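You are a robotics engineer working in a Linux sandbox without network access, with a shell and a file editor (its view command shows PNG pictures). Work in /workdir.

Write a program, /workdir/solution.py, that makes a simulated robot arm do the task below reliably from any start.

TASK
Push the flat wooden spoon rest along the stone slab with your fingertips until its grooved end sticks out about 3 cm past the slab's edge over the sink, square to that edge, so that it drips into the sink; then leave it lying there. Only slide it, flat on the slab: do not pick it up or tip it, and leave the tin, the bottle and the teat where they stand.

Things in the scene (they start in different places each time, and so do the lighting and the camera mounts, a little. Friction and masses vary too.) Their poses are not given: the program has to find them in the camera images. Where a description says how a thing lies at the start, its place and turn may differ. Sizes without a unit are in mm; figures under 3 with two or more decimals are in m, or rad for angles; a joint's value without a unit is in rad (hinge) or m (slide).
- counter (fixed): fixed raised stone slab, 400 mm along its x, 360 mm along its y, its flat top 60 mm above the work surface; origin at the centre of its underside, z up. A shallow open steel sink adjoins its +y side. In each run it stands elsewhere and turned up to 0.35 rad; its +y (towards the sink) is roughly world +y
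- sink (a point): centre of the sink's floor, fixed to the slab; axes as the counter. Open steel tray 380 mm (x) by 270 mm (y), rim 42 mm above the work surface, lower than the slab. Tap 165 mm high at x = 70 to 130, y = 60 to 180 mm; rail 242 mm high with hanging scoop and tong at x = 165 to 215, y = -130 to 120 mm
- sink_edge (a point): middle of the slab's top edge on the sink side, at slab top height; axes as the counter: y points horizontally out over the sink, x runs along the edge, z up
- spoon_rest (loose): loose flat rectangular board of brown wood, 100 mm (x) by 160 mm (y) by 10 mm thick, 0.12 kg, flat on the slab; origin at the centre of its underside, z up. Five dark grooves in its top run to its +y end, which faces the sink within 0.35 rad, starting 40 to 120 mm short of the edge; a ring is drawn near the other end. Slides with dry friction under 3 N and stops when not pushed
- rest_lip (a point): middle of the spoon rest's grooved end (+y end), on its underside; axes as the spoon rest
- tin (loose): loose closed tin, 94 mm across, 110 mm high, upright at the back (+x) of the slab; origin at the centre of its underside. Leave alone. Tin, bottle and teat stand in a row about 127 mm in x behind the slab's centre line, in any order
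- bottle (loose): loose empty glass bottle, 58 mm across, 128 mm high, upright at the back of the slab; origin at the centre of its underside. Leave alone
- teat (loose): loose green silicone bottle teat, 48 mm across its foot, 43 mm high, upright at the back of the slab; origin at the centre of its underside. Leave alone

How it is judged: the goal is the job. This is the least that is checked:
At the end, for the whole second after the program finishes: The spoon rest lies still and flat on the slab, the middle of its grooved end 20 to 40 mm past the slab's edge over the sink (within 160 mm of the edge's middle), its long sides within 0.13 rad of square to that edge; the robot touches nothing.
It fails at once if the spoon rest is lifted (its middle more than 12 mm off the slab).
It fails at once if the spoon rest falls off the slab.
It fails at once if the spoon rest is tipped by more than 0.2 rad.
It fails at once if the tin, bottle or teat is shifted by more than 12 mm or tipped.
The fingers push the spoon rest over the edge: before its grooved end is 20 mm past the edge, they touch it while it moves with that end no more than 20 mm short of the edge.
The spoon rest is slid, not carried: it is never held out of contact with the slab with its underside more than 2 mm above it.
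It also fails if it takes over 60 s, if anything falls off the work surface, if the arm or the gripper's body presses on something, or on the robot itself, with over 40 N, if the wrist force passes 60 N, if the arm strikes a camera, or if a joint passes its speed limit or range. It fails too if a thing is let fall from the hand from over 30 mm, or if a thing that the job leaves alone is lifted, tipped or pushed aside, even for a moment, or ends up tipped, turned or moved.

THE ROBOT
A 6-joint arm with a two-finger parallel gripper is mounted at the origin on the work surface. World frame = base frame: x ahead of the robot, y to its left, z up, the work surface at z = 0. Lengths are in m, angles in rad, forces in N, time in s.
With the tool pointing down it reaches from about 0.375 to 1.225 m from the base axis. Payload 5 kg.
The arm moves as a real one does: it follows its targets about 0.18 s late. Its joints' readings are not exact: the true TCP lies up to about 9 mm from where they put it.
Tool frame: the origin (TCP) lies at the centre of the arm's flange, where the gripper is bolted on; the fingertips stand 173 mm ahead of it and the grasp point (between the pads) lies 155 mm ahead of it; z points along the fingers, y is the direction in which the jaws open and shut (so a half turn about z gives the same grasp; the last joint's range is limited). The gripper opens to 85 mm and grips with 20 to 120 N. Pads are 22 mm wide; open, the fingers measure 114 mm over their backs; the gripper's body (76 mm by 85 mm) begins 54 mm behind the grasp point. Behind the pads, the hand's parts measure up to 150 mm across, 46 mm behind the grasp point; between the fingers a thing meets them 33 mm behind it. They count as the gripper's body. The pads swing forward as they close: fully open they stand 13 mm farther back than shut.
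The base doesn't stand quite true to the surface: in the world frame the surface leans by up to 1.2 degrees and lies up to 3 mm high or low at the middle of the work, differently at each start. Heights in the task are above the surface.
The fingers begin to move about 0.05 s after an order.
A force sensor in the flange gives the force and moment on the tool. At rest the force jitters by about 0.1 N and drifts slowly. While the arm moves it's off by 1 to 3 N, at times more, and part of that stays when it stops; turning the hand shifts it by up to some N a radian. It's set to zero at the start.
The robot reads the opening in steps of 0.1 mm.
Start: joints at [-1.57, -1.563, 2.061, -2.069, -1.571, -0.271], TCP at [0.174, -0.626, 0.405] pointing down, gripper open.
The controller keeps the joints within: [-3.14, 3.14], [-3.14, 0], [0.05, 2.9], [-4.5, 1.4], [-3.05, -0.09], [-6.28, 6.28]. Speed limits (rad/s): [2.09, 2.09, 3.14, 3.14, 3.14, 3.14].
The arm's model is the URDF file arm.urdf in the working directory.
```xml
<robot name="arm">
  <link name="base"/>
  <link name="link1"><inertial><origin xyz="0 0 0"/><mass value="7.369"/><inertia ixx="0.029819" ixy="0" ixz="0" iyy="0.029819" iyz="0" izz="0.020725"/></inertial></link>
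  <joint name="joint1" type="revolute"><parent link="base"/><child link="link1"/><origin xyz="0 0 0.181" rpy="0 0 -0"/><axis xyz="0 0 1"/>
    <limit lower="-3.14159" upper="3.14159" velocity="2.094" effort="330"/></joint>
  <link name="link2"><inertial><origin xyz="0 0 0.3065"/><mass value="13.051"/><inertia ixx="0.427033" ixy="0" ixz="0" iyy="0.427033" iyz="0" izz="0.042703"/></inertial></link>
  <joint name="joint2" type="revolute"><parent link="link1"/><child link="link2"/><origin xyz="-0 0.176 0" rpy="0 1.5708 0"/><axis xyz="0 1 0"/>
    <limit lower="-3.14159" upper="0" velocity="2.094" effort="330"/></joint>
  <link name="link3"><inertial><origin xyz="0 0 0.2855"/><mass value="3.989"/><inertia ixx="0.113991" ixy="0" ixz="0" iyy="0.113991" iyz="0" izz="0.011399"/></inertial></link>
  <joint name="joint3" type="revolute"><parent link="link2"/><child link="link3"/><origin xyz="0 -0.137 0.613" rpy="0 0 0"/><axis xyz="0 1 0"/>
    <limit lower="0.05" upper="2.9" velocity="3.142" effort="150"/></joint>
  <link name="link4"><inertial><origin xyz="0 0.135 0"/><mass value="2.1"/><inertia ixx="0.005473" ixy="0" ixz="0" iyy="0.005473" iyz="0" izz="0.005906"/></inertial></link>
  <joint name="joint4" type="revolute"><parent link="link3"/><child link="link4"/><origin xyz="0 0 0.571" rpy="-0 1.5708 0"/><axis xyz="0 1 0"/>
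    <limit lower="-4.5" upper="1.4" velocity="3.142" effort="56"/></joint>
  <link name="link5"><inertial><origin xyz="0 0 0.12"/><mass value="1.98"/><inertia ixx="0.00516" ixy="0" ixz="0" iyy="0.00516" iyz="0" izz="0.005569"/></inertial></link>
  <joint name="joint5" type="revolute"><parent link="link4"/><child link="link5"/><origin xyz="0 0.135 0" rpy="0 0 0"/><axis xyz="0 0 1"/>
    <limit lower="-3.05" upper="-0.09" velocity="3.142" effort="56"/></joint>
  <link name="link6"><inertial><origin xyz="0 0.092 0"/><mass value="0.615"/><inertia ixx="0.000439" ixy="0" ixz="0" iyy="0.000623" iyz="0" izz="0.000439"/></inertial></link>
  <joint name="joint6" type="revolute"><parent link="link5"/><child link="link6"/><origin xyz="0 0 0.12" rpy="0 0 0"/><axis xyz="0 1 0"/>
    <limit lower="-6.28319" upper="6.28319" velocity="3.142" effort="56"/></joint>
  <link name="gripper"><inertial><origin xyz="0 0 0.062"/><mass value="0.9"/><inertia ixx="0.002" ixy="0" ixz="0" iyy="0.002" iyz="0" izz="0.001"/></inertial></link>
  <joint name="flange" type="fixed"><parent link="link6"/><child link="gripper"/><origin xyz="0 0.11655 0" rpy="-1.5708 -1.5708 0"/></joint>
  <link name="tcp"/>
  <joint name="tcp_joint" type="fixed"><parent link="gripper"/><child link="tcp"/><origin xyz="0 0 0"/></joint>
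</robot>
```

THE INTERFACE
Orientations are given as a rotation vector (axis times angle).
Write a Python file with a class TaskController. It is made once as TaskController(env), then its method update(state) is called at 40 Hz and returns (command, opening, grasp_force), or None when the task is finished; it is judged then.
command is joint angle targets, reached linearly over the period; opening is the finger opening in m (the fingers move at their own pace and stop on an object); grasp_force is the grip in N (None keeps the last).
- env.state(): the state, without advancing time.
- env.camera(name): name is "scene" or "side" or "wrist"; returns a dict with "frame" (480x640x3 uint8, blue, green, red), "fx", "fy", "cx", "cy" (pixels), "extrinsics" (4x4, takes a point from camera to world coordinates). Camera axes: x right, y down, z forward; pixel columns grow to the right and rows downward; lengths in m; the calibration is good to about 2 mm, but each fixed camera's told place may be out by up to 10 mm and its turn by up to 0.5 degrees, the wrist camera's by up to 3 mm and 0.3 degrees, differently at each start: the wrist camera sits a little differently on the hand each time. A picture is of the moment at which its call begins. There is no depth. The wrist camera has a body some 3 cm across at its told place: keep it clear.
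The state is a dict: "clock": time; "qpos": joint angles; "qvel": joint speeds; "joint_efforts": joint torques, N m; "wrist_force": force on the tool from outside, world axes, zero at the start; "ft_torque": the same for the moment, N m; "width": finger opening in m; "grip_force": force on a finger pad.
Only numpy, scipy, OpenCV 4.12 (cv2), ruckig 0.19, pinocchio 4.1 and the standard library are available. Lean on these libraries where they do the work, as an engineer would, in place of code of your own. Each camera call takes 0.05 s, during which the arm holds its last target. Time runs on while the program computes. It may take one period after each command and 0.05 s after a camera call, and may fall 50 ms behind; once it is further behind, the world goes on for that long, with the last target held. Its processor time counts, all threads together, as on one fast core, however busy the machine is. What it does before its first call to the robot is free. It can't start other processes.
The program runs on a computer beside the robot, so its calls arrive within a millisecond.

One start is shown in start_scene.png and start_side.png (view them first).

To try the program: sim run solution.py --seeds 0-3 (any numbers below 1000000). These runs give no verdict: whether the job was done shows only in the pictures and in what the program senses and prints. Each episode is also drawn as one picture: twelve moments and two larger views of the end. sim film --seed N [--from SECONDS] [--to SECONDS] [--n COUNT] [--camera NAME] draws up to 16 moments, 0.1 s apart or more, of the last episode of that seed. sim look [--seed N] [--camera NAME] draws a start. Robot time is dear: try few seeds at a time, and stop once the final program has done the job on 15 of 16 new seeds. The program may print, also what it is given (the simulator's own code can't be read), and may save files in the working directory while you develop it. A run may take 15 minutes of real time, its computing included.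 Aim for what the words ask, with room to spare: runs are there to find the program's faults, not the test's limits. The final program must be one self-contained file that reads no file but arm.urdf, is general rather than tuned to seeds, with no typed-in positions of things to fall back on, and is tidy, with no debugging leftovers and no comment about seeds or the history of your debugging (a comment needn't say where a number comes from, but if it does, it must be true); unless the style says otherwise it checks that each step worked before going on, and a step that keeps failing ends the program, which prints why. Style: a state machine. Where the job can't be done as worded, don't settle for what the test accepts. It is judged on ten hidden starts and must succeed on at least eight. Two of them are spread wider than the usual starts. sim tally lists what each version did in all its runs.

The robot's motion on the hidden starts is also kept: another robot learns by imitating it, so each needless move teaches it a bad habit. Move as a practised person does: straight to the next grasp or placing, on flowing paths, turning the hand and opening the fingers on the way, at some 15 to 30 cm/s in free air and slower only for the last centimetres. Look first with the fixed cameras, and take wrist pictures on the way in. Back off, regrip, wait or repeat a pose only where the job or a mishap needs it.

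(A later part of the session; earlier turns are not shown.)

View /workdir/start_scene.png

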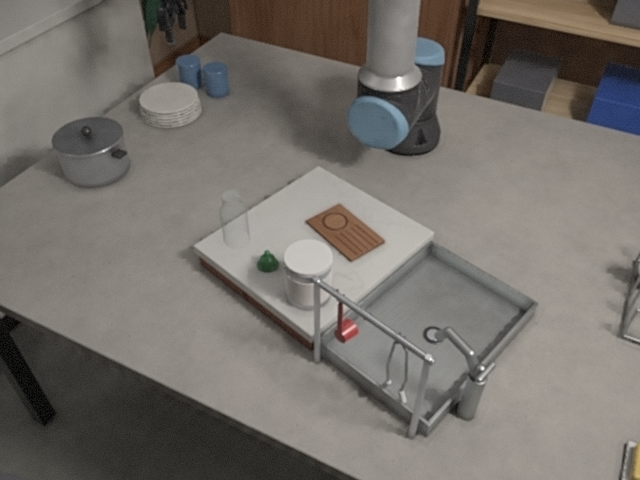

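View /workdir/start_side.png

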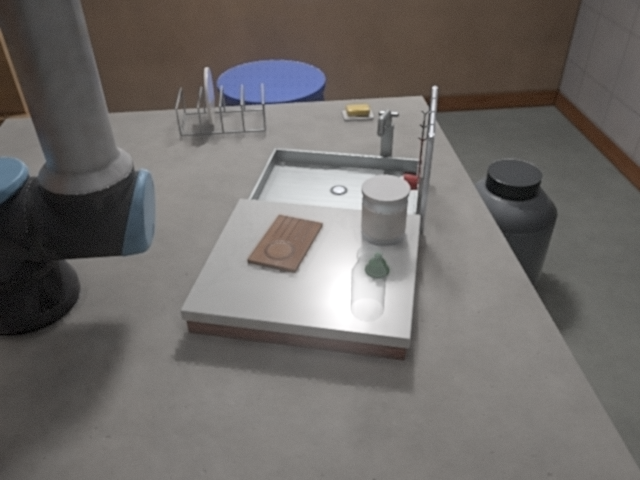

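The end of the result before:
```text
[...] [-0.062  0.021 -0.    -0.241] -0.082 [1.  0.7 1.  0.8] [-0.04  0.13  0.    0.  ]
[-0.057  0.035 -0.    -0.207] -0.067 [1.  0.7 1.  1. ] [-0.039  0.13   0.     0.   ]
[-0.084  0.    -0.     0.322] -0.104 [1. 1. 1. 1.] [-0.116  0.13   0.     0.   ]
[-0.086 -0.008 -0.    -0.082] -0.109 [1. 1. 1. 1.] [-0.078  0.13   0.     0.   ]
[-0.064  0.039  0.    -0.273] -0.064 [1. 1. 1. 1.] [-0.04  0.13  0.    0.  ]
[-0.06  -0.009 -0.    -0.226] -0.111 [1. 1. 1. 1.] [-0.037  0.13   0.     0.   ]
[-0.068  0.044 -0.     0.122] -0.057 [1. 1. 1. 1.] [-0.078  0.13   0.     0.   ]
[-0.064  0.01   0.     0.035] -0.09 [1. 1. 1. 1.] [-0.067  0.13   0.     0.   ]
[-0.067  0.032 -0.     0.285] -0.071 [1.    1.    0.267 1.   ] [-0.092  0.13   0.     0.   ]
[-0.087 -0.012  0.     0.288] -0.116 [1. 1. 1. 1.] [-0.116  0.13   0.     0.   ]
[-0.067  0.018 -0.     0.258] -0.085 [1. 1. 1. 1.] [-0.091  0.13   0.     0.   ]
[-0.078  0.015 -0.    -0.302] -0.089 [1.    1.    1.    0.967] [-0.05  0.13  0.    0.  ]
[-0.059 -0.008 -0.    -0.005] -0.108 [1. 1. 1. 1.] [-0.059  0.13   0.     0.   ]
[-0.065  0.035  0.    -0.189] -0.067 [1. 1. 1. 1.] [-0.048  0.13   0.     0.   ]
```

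```bash
cd /workdir; sim run dev/logged.py --seeds 0-1
```

```text
seed 0: ran (15.72 s)
  peaks (forces smoothed over 0.04 s; joint_speed as a share of its limit): {'wrist_N': 44.58, 'joint_speed': 0.3}
  printed:
    0.00 end look cpu 74 slab [ 501.8    4.5   85.1 -332.7] rest [-61.2  32.6  -0.  161.4]
    2.73 end reach cpu 28 slab [ 501.4   -6.6   68.2 -342. ] rest [-61.2  32.6  -0.  161.4]
    3.73 end lower cpu 1 slab [ 501.4   -6.6   68.2 -342. ] rest [-61.2  32.6  -0.  161.4]
    4.55 end touch cpu 1 slab [ 501.5   -6.6   66.4 -342. ] rest [-61.2  32.6  -0.  161.4]
    attempt 1 failed: the hand met something that does not yield
    4.58 end push cpu 0 slab [ 501.5   -6.6   66.4 -342. ] rest [-61.2  32.6  -0.  161.4]
    5.50 end withdraw cpu 0 slab [ 501.5   -6.6   66.4 -342. ] rest [-61.2  32.6  -0.  161.4]
    5.53 end retry cpu 0 slab [ 501.5   -6.6   66.4 -342. ] rest [-61.2  32.6  -0.  161.4]
    5.55 end look cpu 20 slab [ 501.5   -6.6   66.4 -342. ] rest [-61.3  32.1  -0.  161.6]
    6.25 end reach cpu 17 slab [ 502.1   -6.3   69.1 -344.2] rest [-61.3  32.1  -0.  161.6]
    7.12 end lower cpu 0 slab [ 502.1   -6.3   69.1 -344.2] rest [-61.3  32.1  -0.  161.6]
    8.05 end touch cpu 0 slab [ 502.1   -6.3   66.2 -344.2] rest [-61.3  32.1  -0.  161.6]
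    attempt 2 failed: the hand met something that does not yield
    8.07 end push cpu 0 slab [ 502.1   -6.3   66.2 -344.2] rest [-61.3  32.1  -0.  161.6]
    9.00 end withdraw cpu 0 slab [ 502.1   -6.3   66.2 -344.2] rest [-61.3  32.1  -0.  161.6]
    9.03 end retry cpu 0 slab [ 502.1   -6.3   66.2 -344.2] rest [-61.3  32.1  -0.  161.6]
    9.05 end look cpu 16 slab [ 502.1   -6.3   66.2 -344.2] rest [-61.1  32.2   0.  160.5]
    9.75 end reach cpu 26 slab [ 502.    -6.5   69.4 -343. ] rest [-61.1  32.2   0.  160.5]
    10.62 end lower cpu 0 slab [ 502.    -6.5   69.4 -343. ] rest [-61.1  32.2   0.  160.5]
    11.57 end touch cpu 2 slab [ 502.    -6.5   66.2 -343. ] rest [-61.1  32.2   0.  160.5]
    attempt 3 failed: the hand met something that does not yield
    11.60 end push cpu 0 slab [ 502.    -6.5   66.2 -343. ] rest [-61.1  32.2   0.  160.5]
    12.53 end withdraw cpu 0 slab [ 502.    -6.5   66.2 -343. ] rest [-61.1  32.2   0.  160.5]
    giving up: the hand met something that does not yield; the hand met something that does not yield; the hand met something that does not yield
    12.55 end retry cpu 0 slab [ 502.    -6.5   66.2 -343. ] rest [-61.1  32.2   0.  160.5]
    log 83e017
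seed 1: ran (14.85 s)
  peaks (forces smoothed over 0.04 s; joint_speed as a share of its limit): {'wrist_N': 36.51, 'joint_speed': 0.26}
  printed:
    0.00 end look cpu 70 slab [694.1  89.5  52.1 315. ] rest [-80.2  13.3  -0.  -62.2]
    3.25 end reach cpu 26 slab [695.7  85.2  60.5 307.5] rest [-80.2  13.3  -0.  -62.2]
    4.10 end lower cpu 0 slab [695.7  85.2  60.5 307.5] rest [-80.2  13.3  -0.  -62.2]
    4.55 end touch cpu 0 slab [695.8  85.2  63.2 307.5] rest [-80.2  13.3  -0.  -62.2]
    attempt 1 failed: the hand met something that does not yield
    4.58 end push cpu 0 slab [695.8  85.2  63.2 307.5] rest [-80.2  13.3  -0.  -62.2]
    5.50 end withdraw cpu 0 slab [695.8  85.2  63.2 307.5] rest [-80.2  13.3  -0.  -62.2]
    5.53 end retry cpu 0 slab [695.8  85.2  63.2 307.5] rest [-80.2  13.3  -0.  -62.2]
    5.55 end look cpu 22 slab [695.8  85.2  63.2 307.5] rest [-80.3  13.2  -0.  -62.5]
    6.25 end reach cpu 21 slab [695.8  85.2  60.8 310.7] rest [-80.3  13.2  -0.  -62.5]
    7.15 end lower cpu 0 slab [695.8  85.2  60.8 310.7] rest [-80.3  13.2  -0.  -62.5]
    7.62 end touch cpu 0 slab [695.9  85.2  63.2 310.7] rest [-80.3  13.2  -0.  -62.5]
    attempt 2 failed: the hand met something that does not yield
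    7.65 end push cpu 0 slab [695.9  85.2  63.2 310.7] rest [-80.3  13.2  -0.  -62.5]
    8.57 end withdraw cpu 0 slab [695.9  85.2  63.2 310.7] rest [-80.3  13.2  -0.  -62.5]
    8.60 end retry cpu 0 slab [695.9  85.2  63.2 310.7] rest [-80.3  13.2  -0.  -62.5]
    8.62 end look cpu 21 slab [695.9  85.2  63.2 310.7] rest [-80.3  13.2  -0.  -62.8]
    9.32 end reach cpu 19 slab [696.   84.9  60.7 307.2] rest [-80.3  13.2  -0.  -62.8]
    10.22 end lower cpu 0 slab [696.   84.9  60.7 307.2] rest [-80.3  13.2  -0.  -62.8]
    10.70 end touch cpu 0 slab [696.   84.9  63.2 307.2] rest [-80.3  13.2  -0.  -62.8]
    attempt 3 failed: the hand met something that does not yield
    10.72 end push cpu 0 slab [696.   84.9  63.2 307.2] rest [-80.3  13.2  -0.  -62.8]
    11.65 end withdraw cpu 0 slab [696.   84.9  63.2 307.2] rest [-80.3  13.2  -0.  -62.8]
    giving up: the hand met something that does not yield; the hand met something that does not yield; the hand met something that does not yield
    11.68 end retry cpu 0 slab [696.   84.9  63.2 307.2] rest [-80.3  13.2  -0.  -62.8]
    log 8a9b48
seed 0 drawn, picture: /workdir/pics/film_10_0.png
seed 1 drawn, picture: /workdir/pics/film_10_1.png
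2 run
```

```bash
cd /workdir; cat > dev/lg.py <<'E'
import sys,pickle,numpy as np
np.set_printoptions(precision=2,suppress=True,linewidth=200)
d=pickle.load(open(f'data/run_{sys.argv[1]}.pkl','rb'))
k=int(sys.argv[4]) if len(sys.argv)>4 else 1
for t,n,p,g,f,w,v in d['log'][::k]:
    if float(sys.argv[2])<=t<=float(sys.argv[3]): print(f'{t:.3f} {n:8}',p*1e3,g*1e3,f,f'{w*1e3:.1f}')
E
python3 dev/lg.py 83e017 2.5 5.0; python3 dev/lg.py 8a9b48 4.0 4.9
python3 -c "
import pickle,cv2,numpy as np
r=[]
for h in('83e017','8a9b48'):
    s=[c['frame'] for n,c in pickle.load(open(f'data/run_{h}.pkl','rb'))['shots'] if n=='wrist']
    r.append(np.hstack([s[0],s[1],s[-1]]))
cv2.imwrite('pics/a.png',np.vstack(r))"
```

View /workdir/pics/a.png

```text
2.500 reach    [ 404.14 -121.77  218.12 -114.97] [ 420.44  -83.98  204.1  -143.79] [ 2.28 -1.19 -0.23] 85.0
2.525 reach    [ 406.39 -116.78  216.69 -118.78] [ 422.19  -80.12  201.58 -146.76] [ 1.51 -1.56  0.26] 85.0
2.550 reach    [ 408.59 -111.9   215.13 -122.51] [ 423.85  -76.46  198.86 -149.56] [ 2.95 -1.17  0.07] 85.0
2.575 reach    [ 410.73 -107.16  213.46 -126.15] [ 425.41  -73.03  195.96 -152.19] [ 2.42 -1.44  0.78] 85.0
2.600 reach    [ 412.8  -102.56  211.66 -129.66] [ 426.85  -69.85  192.88 -154.63] [ 2.57 -2.14  0.  ] 85.0
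2.625 reach    [ 414.81  -98.09  209.71 -133.08] [ 428.17  -66.93  189.62 -156.86] [ 3.48 -1.77  0.1 ] 85.0
2.650 reach    [ 416.75  -93.78  207.62 -136.36] [ 429.37  -64.29  186.22 -158.89] [ 3.77 -1.11  0.25] 85.0
2.675 reach    [ 418.62  -89.64  205.37 -139.52] [ 430.44  -61.93  182.69 -160.7 ] [ 3.7  -0.47 -0.2 ] 85.0
2.700 reach    [ 420.4   -85.7   202.96 -142.52] [ 431.39  -59.85  179.06 -162.29] [ 3.19  0.1  -0.92] 85.0
2.725 reach    [ 422.09  -81.94  200.38 -145.38] [ 431.43  -59.84  174.83 -162.45] [ 4.04 -0.12 -1.48] 85.0
2.800 lower    [ 426.44  -72.09  191.85 -152.85] [ 431.53  -59.81  170.59 -162.88] [ 4.84 -0.62 -1.95] 85.0
2.825 lower    [ 427.46  -69.48  189.18 -154.74] [ 431.7   -59.76  166.35 -163.55] [ 3.28  0.19 -0.44] 85.0
2.850 lower    [ 428.32  -67.34  186.73 -156.27] [ 431.91  -59.7   162.12 -164.41] [ 3.74 -1.52  0.39] 82.6
2.875 lower    [ 429.08  -65.66  184.27 -157.52] [ 432.15  -59.63  157.89 -165.42] [ 3.93 -1.17  0.24] 79.5
2.900 lower    [ 429.73  -64.35  181.61 -158.6 ] [ 432.42  -59.55  153.66 -166.54] [ 4.21 -1.46  1.12] 76.1
2.925 lower    [ 430.23  -63.29  178.64 -159.57] [ 432.71  -59.47  149.43 -167.72] [ 4.83 -1.12  0.17] 72.7
2.950 lower    [ 430.72  -62.5   175.49 -160.53] [ 433.01  -59.39  145.2  -168.93] [ 3.97 -0.81  1.34] 69.4
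2.975 lower    [ 431.14  -61.88  172.1  -161.49] [ 433.3   -59.3   140.97 -170.15] [ 3.66 -1.32  0.47] 65.8
3.000 lower    [ 431.51  -61.39  168.5  -162.49] [ 433.6   -59.22  136.75 -171.35] [ 2.68 -3.11  0.76] 64.3
3.025 lower    [ 431.85  -60.99  164.76 -163.49] [ 433.88  -59.14  132.52 -172.51] [ 3.29 -2.48  1.92] 64.0
3.050 lower    [ 432.17  -60.67  160.89 -164.56] [ 434.14  -59.06  128.36 -173.6 ] [ 3.47 -2.33  1.19] 64.0
3.075 lower    [ 432.48  -60.41  156.93 -165.66] [ 434.38  -58.99  124.33 -174.59] [ 3.48 -0.19  1.  ] 64.0
3.100 lower    [ 432.79  -60.19  152.92 -166.78] [ 434.6   -58.93  120.45 -175.48] [ 4.23 -0.01  0.78] 64.0
3.125 lower    [ 433.09  -60.01  148.84 -167.91] [ 434.79  -58.88  116.73 -176.27] [ 3.49 -1.15 -0.46] 64.0
3.150 lower    [ 433.38  -59.85  144.74 -169.02] [ 434.96  -58.83  113.17 -176.97] [ 3.8  -1.18 -0.64] 64.0
3.175 lower    [ 433.66  -59.71  140.64 -170.13] [ 435.11  -58.78  109.76 -177.58] [ 2.87 -1.59 -0.82] 64.0
3.200 lower    [ 433.92  -59.59  136.57 -171.2 ] [ 435.24  -58.75  106.51 -178.11] [ 2.8  -2.1  -0.15] 64.0
3.225 lower    [ 434.16  -59.48  132.56 -172.22] [ 435.35  -58.72  103.41 -178.56] [ 3.39 -2.82  0.51] 64.0
3.250 lower    [ 434.37  -59.37  128.62 -173.19] [ 435.45  -58.69  100.47 -178.95] [ 3.65 -1.84  0.42] 64.0
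3.275 lower    [ 434.58  -59.28  124.78 -174.08] [ 435.53  -58.67   97.68 -179.28] [ 3.69 -1.35  0.41] 64.0
3.300 lower    [ 434.76  -59.2   121.05 -174.9 ] [ 435.59  -58.65   95.05 -179.55] [ 3.55 -1.93 -0.82] 64.0
3.325 lower    [ 434.93  -59.12  117.45 -175.65] [ 435.65  -58.63   92.58 -179.78] [ 4.57 -2.67 -0.61] 64.0
3.350 lower    [ 435.07  -59.05  113.96 -176.34] [ 435.7   -58.62   90.26 -179.97] [ 3.02 -2.84  0.21] 64.0
3.375 lower    [ 435.2   -58.99  110.62 -176.95] [ 435.73  -58.61   88.1  -180.12] [ 2.82 -2.22 -0.76] 64.0
3.400 lower    [ 435.3   -58.93  107.42 -177.49] [ 435.76  -58.6    86.09 -180.24] [ 2.66 -1.96  0.32] 64.0
3.425 lower    [ 435.4   -58.88  104.36 -177.97] [ 435.78  -58.59   84.24 -180.33] [ 2.92 -1.68  0.15] 64.0
3.450 lower    [ 435.48  -58.84  101.45 -178.41] [ 435.8   -58.59   82.55 -180.4 ] [ 2.98 -1.38  0.64] 64.0
3.475 lower    [ 435.54  -58.79   98.69 -178.76] [ 435.81  -58.58   81.01 -180.45] [ 3.46 -1.14 -0.58] 64.0
3.500 lower    [ 435.6   -58.77   96.09 -179.08] [ 435.82  -58.58   79.63 -180.49] [ 4.03 -0.8  -1.  ] 64.0
3.525 lower    [ 435.7   -58.77   93.68 -179.35] [ 435.83  -58.58   78.41 -180.52] [ 4.24 -1.34 -1.16] 64.0
3.550 lower    [ 435.74  -58.74   91.38 -179.58] [ 435.83  -58.58   77.34 -180.53] [ 3.8  -2.18 -1.13] 64.0
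3.575 lower    [ 435.74  -58.7    89.21 -179.79] [ 435.84  -58.58   76.43 -180.54] [ 3.52 -1.85 -0.65] 64.0
3.600 lower    [ 435.75  -58.67   87.2  -179.93] [ 435.84  -58.58   75.67 -180.55] [ 2.73 -1.44 -1.53] 64.0
3.625 lower    [ 435.75  -58.64   85.35 -180.07] [ 435.84  -58.58   75.07 -180.55] [ 3.02 -1.97 -1.49] 64.0
3.650 lower    [ 435.76  -58.63   83.67 -180.18] [ 435.84  -58.58   74.63 -180.56] [ 2.94 -1.39 -0.81] 64.0
3.675 lower    [ 435.75  -58.6    82.13 -180.27] [ 435.84  -58.58   74.3  -180.56] [ 2.76 -1.4  -0.42] 64.0
3.700 lower    [ 435.76  -58.59   80.76 -180.32] [ 435.84  -58.58   74.22 -180.56] [ 3.3  -1.64 -0.19] 64.0
3.725 lower    [ 435.76  -58.58   79.54 -180.39] [ 435.84  -58.58   73.92 -180.56] [ 2.56 -1.68 -0.49] 64.0
3.750 touch    [ 435.76  -58.57   78.48 -180.43] [ 435.84  -58.58   73.62 -180.56] [ 3.46 -1.29 -1.07] 64.0
3.775 touch    [ 435.75  -58.56   77.57 -180.47] [ 435.84  -58.58   73.32 -180.56] [ 3.46 -1.87 -0.09] 64.0
3.800 touch    [ 435.76  -58.56   76.81 -180.49] [ 435.84  -58.58   73.02 -180.56] [ 3.6  -1.81 -0.04] 64.0
3.825 touch    [ 435.76  -58.55   76.15 -180.52] [ 435.84  -58.58   72.72 -180.56] [ 3.67 -1.83 -0.12] 64.0
3.850 touch    [ 435.77  -58.56   75.59 -180.53] [ 435.84  -58.58   72.42 -180.56] [ 3.52 -1.72  0.12] 64.0
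3.875 touch    [ 435.79  -58.57   75.14 -180.54] [ 435.84  -58.58   72.12 -180.56] [ 3.66 -1.57 -0.01] 64.0
3.900 touch    [ 435.81  -58.57   74.7  -180.55] [ 435.84  -58.58   71.82 -180.56] [ 3.57 -2.04 -0.6 ] 64.0
3.925 touch    [ 435.81  -58.57   74.27 -180.54] [ 435.84  -58.58   71.52 -180.56] [ 3.03 -1.27 -0.32] 64.0
3.950 touch    [ 435.81  -58.57   73.88 -180.55] [ 435.84  -58.58   71.22 -180.56] [ 3.26 -1.19 -0.21] 64.0
3.975 touch    [ 435.82  -58.57   73.51 -180.55] [ 435.84  -58.58   70.92 -180.56] [ 3.32 -1.59  0.03] 64.0
4.000 touch    [ 435.83  -58.58   73.17 -180.56] [ 435.84  -58.58   70.62 -180.56] [ 2.63 -0.92 -0.11] 64.0
4.025 touch    [ 435.83  -58.57   72.83 -180.54] [ 435.84  -58.58   70.32 -180.56] [ 3.09 -0.91  0.09] 64.0
4.050 touch    [ 435.83  -58.58   72.5  -180.56] [ 435.84  -58.58   70.02 -180.56] [ 3.32 -1.27 -0.13] 64.0
4.075 touch    [ 435.84  -58.58   72.19 -180.55] [ 435.84  -58.58   69.72 -180.56] [ 3.36 -1.28  0.35] 64.0
4.100 touch    [ 435.83  -58.58   71.87 -180.56] [ 435.84  -58.58   69.42 -180.56] [ 3.34 -1.59 -0.  ] 64.0
4.125 touch    [ 435.84  -58.58   71.56 -180.55] [ 435.84  -58.58   69.12 -180.56] [ 3.41 -1.81  0.01] 64.0
4.150 touch    [ 435.83  -58.57   71.24 -180.55] [ 435.84  -58.58   68.82 -180.56] [ 3.21 -1.17  0.09] 64.0
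4.175 touch    [ 435.84  -58.58   70.94 -180.55] [ 435.84  -58.58   68.52 -180.56] [ 3.34 -1.39  0.17] 64.0
4.200 touch    [ 435.84  -58.58   70.63 -180.56] [ 435.84  -58.58   68.22 -180.56] [ 3.55 -1.35  0.4 ] 64.0
4.225 touch    [ 435.84  -58.58   70.33 -180.56] [ 435.84  -58.58   67.92 -180.56] [ 3.8  -1.76  0.16] 64.0
4.250 touch    [ 435.84  -58.58   70.03 -180.56] [ 435.84  -58.58   67.62 -180.56] [ 3.78 -1.56  0.32] 64.0
4.275 touch    [ 435.84  -58.58   69.73 -180.56] [ 435.84  -58.58   67.32 -180.56] [ 3.85 -1.49  0.35] 64.0
4.300 touch    [ 435.84  -58.58   69.43 -180.55] [ 435.84  -58.58   67.02 -180.56] [ 3.75 -1.51  0.06] 64.0
4.325 touch    [ 435.84  -58.58   69.13 -180.55] [ 435.84  -58.58   66.72 -180.56] [ 3.12 -1.42 -0.53] 64.0
4.350 touch    [ 435.84  -58.58   68.82 -180.57] [ 435.84  -58.58   66.42 -180.56] [ 3.39 -1.91 -0.46] 64.0
4.375 touch    [ 435.84  -58.57   68.52 -180.55] [ 435.84  -58.58   66.12 -180.56] [ 3.18 -1.24 -0.21] 64.0
4.400 touch    [ 435.84  -58.58   68.22 -180.55] [ 435.84  -58.58   65.82 -180.56] [ 2.76 -1.32 -0.09] 64.0
4.425 touch    [ 435.84  -58.58   67.92 -180.55] [ 435.84  -58.58   65.52 -180.56] [ 3.06 -1.35 -0.29] 64.0
4.450 touch    [ 435.84  -58.58   67.62 -180.56] [ 435.84  -58.58   65.22 -180.56] [ 3.59 -1.19 -0.47] 64.0
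4.475 touch    [ 435.84  -58.58   67.32 -180.55] [ 435.84  -58.58   64.92 -180.56] [ 3.69 -0.89 -0.42] 64.0
4.500 touch    [ 435.84  -58.58   67.02 -180.56] [ 435.84  -58.58   64.62 -180.56] [ 3.7  -1.52  0.05] 64.0
4.525 touch    [ 435.84  -58.58   66.72 -180.56] [ 435.84  -58.58   64.32 -180.56] [ 3.54 -1.06  0.1 ] 64.0
4.550 touch    [ 435.85  -58.58   66.43 -180.56] [ 435.84  -58.58   66.44 -180.56] [ 2.98 -0.52  6.6 ] 64.0
4.575 push     [ 436.    -58.65   66.26 -180.53] [ 435.84  -58.58   66.44 -180.56] [-4.2   3.01 19.25] 64.0
4.600 withdraw [ 436.14  -58.7    66.12 -180.47] [ 435.84  -58.59   66.44 -180.56] [-10.09   6.17  30.98] 64.0
4.625 withdraw [ 436.23  -58.74   66.09 -180.4 ] [ 435.82  -58.7    66.45 -180.56] [-14.26   7.2   35.24] 64.0
4.650 withdraw [ 436.22  -58.73   66.13 -180.37] [ 435.76  -58.99   66.49 -180.56] [-13.29   6.82  31.96] 64.0
4.675 withdraw [ 436.17  -58.71   66.2  -180.34] [ 435.66  -59.55   66.59 -180.56] [-11.2    5.23  26.11] 64.0
4.700 withdraw [ 436.1   -58.7    66.26 -180.36] [ 435.51  -60.39   66.8  -180.56] [-8.53  4.11 21.12] 64.0
4.725 withdraw [ 436.04  -58.73   66.32 -180.39] [ 435.31  -61.5    67.2  -180.56] [-5.41  3.45 16.2 ] 64.0
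4.750 withdraw [ 435.97  -58.76   66.35 -180.42] [ 435.06  -62.82   67.89 -180.56] [-3.13  3.47 12.95] 64.0
4.775 withdraw [ 435.9   -58.82   66.4  -180.37] [ 434.8   -64.28   68.95 -180.56] [-0.59  5.99  9.48] 64.0
4.800 withdraw [ 435.81  -58.98   66.46 -180.31] [ 434.52  -65.79   70.43 -180.56] [3.38 2.57 2.69] 64.0
4.825 withdraw [ 435.71  -59.46   66.6  -180.36] [ 434.25  -67.29   72.34 -180.56] [ 3.36 -1.04 -0.81] 64.0
4.850 withdraw [ 435.54  -60.1    66.82 -180.4 ] [ 433.99  -68.73   74.68 -180.56] [ 3.63 -1.78 -0.78] 64.0
4.875 withdraw [ 435.37  -60.87   67.2  -180.42] [ 433.74  -70.07   77.44 -180.56] [ 3.4  -1.55 -0.9 ] 64.0
4.900 withdraw [ 435.17  -61.77   67.77 -180.43] [ 433.51  -71.31   80.58 -180.56] [ 3.82 -1.2  -0.75] 64.0
4.925 withdraw [ 434.95  -62.78   68.58 -180.44] [ 433.31  -72.44   84.09 -180.56] [ 3.66 -0.88 -0.76] 64.0
4.950 withdraw [ 434.73  -63.89   69.67 -180.46] [ 433.12  -73.46   87.96 -180.56] [ 3.81 -0.87 -1.28] 64.0
4.975 withdraw [ 434.51  -65.07   71.08 -180.47] [ 432.95  -74.38   92.18 -180.56] [ 3.43 -1.88 -1.6 ] 64.0
5.000 withdraw [ 434.29  -66.27   72.81 -180.5 ] [ 432.81  -75.19   96.69 -180.56] [ 3.85 -1.8  -1.15] 64.0
4.000 lower    [640.47 -28.4   79.39 245.7 ] [640.74 -28.3   68.72 245.33] [-0.31  0.58 -0.88] 64.0
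4.025 lower    [640.5  -28.37  77.64 245.61] [640.74 -28.3   68.23 245.33] [-1.44  0.27 -0.64] 64.0
4.050 lower    [640.53 -28.35  76.06 245.54] [640.74 -28.3   67.87 245.33] [ 0.01  0.93 -0.14] 64.0
4.075 lower    [640.56 -28.34  74.64 245.5 ] [640.74 -28.3   67.7  245.33] [-0.01  0.76 -0.66] 64.0
4.100 lower    [640.57 -28.32  73.36 245.46] [640.74 -28.3   67.4  245.33] [-0.34  0.38 -0.79] 64.0
4.125 touch    [640.59 -28.31  72.25 245.42] [640.74 -28.3   67.1  245.33] [-0.11 -0.28 -0.31] 64.0
4.150 touch    [640.6  -28.31  71.29 245.39] [640.74 -28.3   66.8  245.33] [ 0.36 -0.08  0.12] 64.0
4.175 touch    [640.61 -28.3   70.47 245.36] [640.74 -28.3   66.5  245.33] [0.14 0.1  0.1 ] 64.0
4.200 touch    [640.62 -28.29  69.78 245.37] [640.74 -28.3   66.2  245.33] [-0.07 -0.35 -0.04] 64.0
4.225 touch    [640.64 -28.29  69.18 245.35] [640.74 -28.3   65.9  245.33] [ 0.22 -0.17 -0.62] 64.0
4.250 touch    [640.66 -28.29  68.66 245.35] [640.74 -28.3   65.6  245.33] [-0.06 -0.38 -0.3 ] 64.0
4.275 touch    [640.67 -28.3   68.19 245.34] [640.74 -28.3   65.3  245.33] [ 0.23  0.23 -0.06] 64.0
4.300 touch    [640.69 -28.29  67.77 245.33] [640.74 -28.3   65.   245.33] [-0.1   0.39  0.16] 64.0
4.325 touch    [640.69 -28.29  67.38 245.35] [640.74 -28.3   64.7  245.33] [-0.16  0.2   0.07] 64.0
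4.350 touch    [640.71 -28.3   67.01 245.33] [640.74 -28.3   64.4  245.33] [-0.48  0.5   0.53] 64.0
4.375 touch    [640.71 -28.3   66.65 245.33] [640.74 -28.3   64.1  245.33] [0.01 0.36 0.41] 64.0
4.400 touch    [640.72 -28.3   66.32 245.32] [640.74 -28.3   63.8  245.33] [-0.39  0.23  0.52] 64.0
4.425 touch    [640.72 -28.3   65.98 245.32] [640.74 -28.3   63.5  245.33] [-0.19 -0.5   0.38] 64.0
4.450 touch    [640.73 -28.3   65.67 245.33] [640.74 -28.3   63.2  245.33] [-0.41 -0.15  0.16] 64.0
4.475 touch    [640.73 -28.3   65.35 245.33] [640.74 -28.3   62.9  245.33] [-0.19 -0.07  0.25] 64.0
4.500 touch    [640.73 -28.3   65.04 245.33] [640.74 -28.3   62.6  245.33] [0.17 0.22 0.73] 64.0
4.525 touch    [640.73 -28.3   64.72 245.33] [640.74 -28.3   62.3  245.33] [0.71 0.29 0.06] 64.0
4.550 touch    [640.76 -28.31  64.45 245.32] [640.74 -28.3   64.46 245.33] [-4.59  1.92 16.13] 64.0
4.575 push     [640.87 -28.34  64.35 245.31] [640.74 -28.3   64.46 245.33] [-11.21   4.24  27.37] 64.0
4.600 withdraw [640.93 -28.36  64.28 245.31] [640.74 -28.31  64.46 245.33] [-15.96   5.62  36.17] 64.0
4.625 withdraw [640.96 -28.37  64.29 245.3 ] [640.77 -28.42  64.47 245.33] [-17.29   5.86  36.81] 64.0
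4.650 withdraw [640.95 -28.35  64.36 245.32] [640.84 -28.7   64.51 245.33] [-14.73   4.31  29.76] 64.0
4.675 withdraw [640.9  -28.34  64.42 245.33] [640.98 -29.25  64.61 245.33] [-11.72   3.25  22.36] 64.0
4.700 withdraw [640.87 -28.33  64.47 245.36] [641.19 -30.09  64.82 245.33] [-9.43  2.67 17.3 ] 64.0
4.725 withdraw [640.85 -28.37  64.5  245.37] [641.46 -31.18  65.22 245.33] [-7.26  2.8  13.83] 64.0
4.750 withdraw [640.84 -28.46  64.53 245.34] [641.79 -32.49  65.9  245.33] [-6.01  4.06 11.5 ] 64.0
4.775 withdraw [640.83 -28.53  64.55 245.35] [642.15 -33.93  66.95 245.33] [-5.44  6.27 10.1 ] 64.0
4.800 withdraw [640.83 -28.65  64.57 245.39] [642.53 -35.43  68.42 245.33] [-3.57  8.31  7.95] 64.0
4.825 withdraw [640.89 -29.    64.67 245.47] [642.9  -36.92  70.33 245.33] [0.02 1.78 0.34] 64.0
4.850 withdraw [641.05 -29.68  64.88 245.48] [643.25 -38.34  72.66 245.33] [0.54 0.58 0.1 ] 64.0
4.875 withdraw [641.23 -30.49  65.24 245.49] [643.59 -39.67  75.41 245.33] [0.37 0.59 0.12] 64.0
4.900 withdraw [641.43 -31.4   65.79 245.48] [643.89 -40.9   78.55 245.33] [-0.39  0.64 -0.22] 64.0
```

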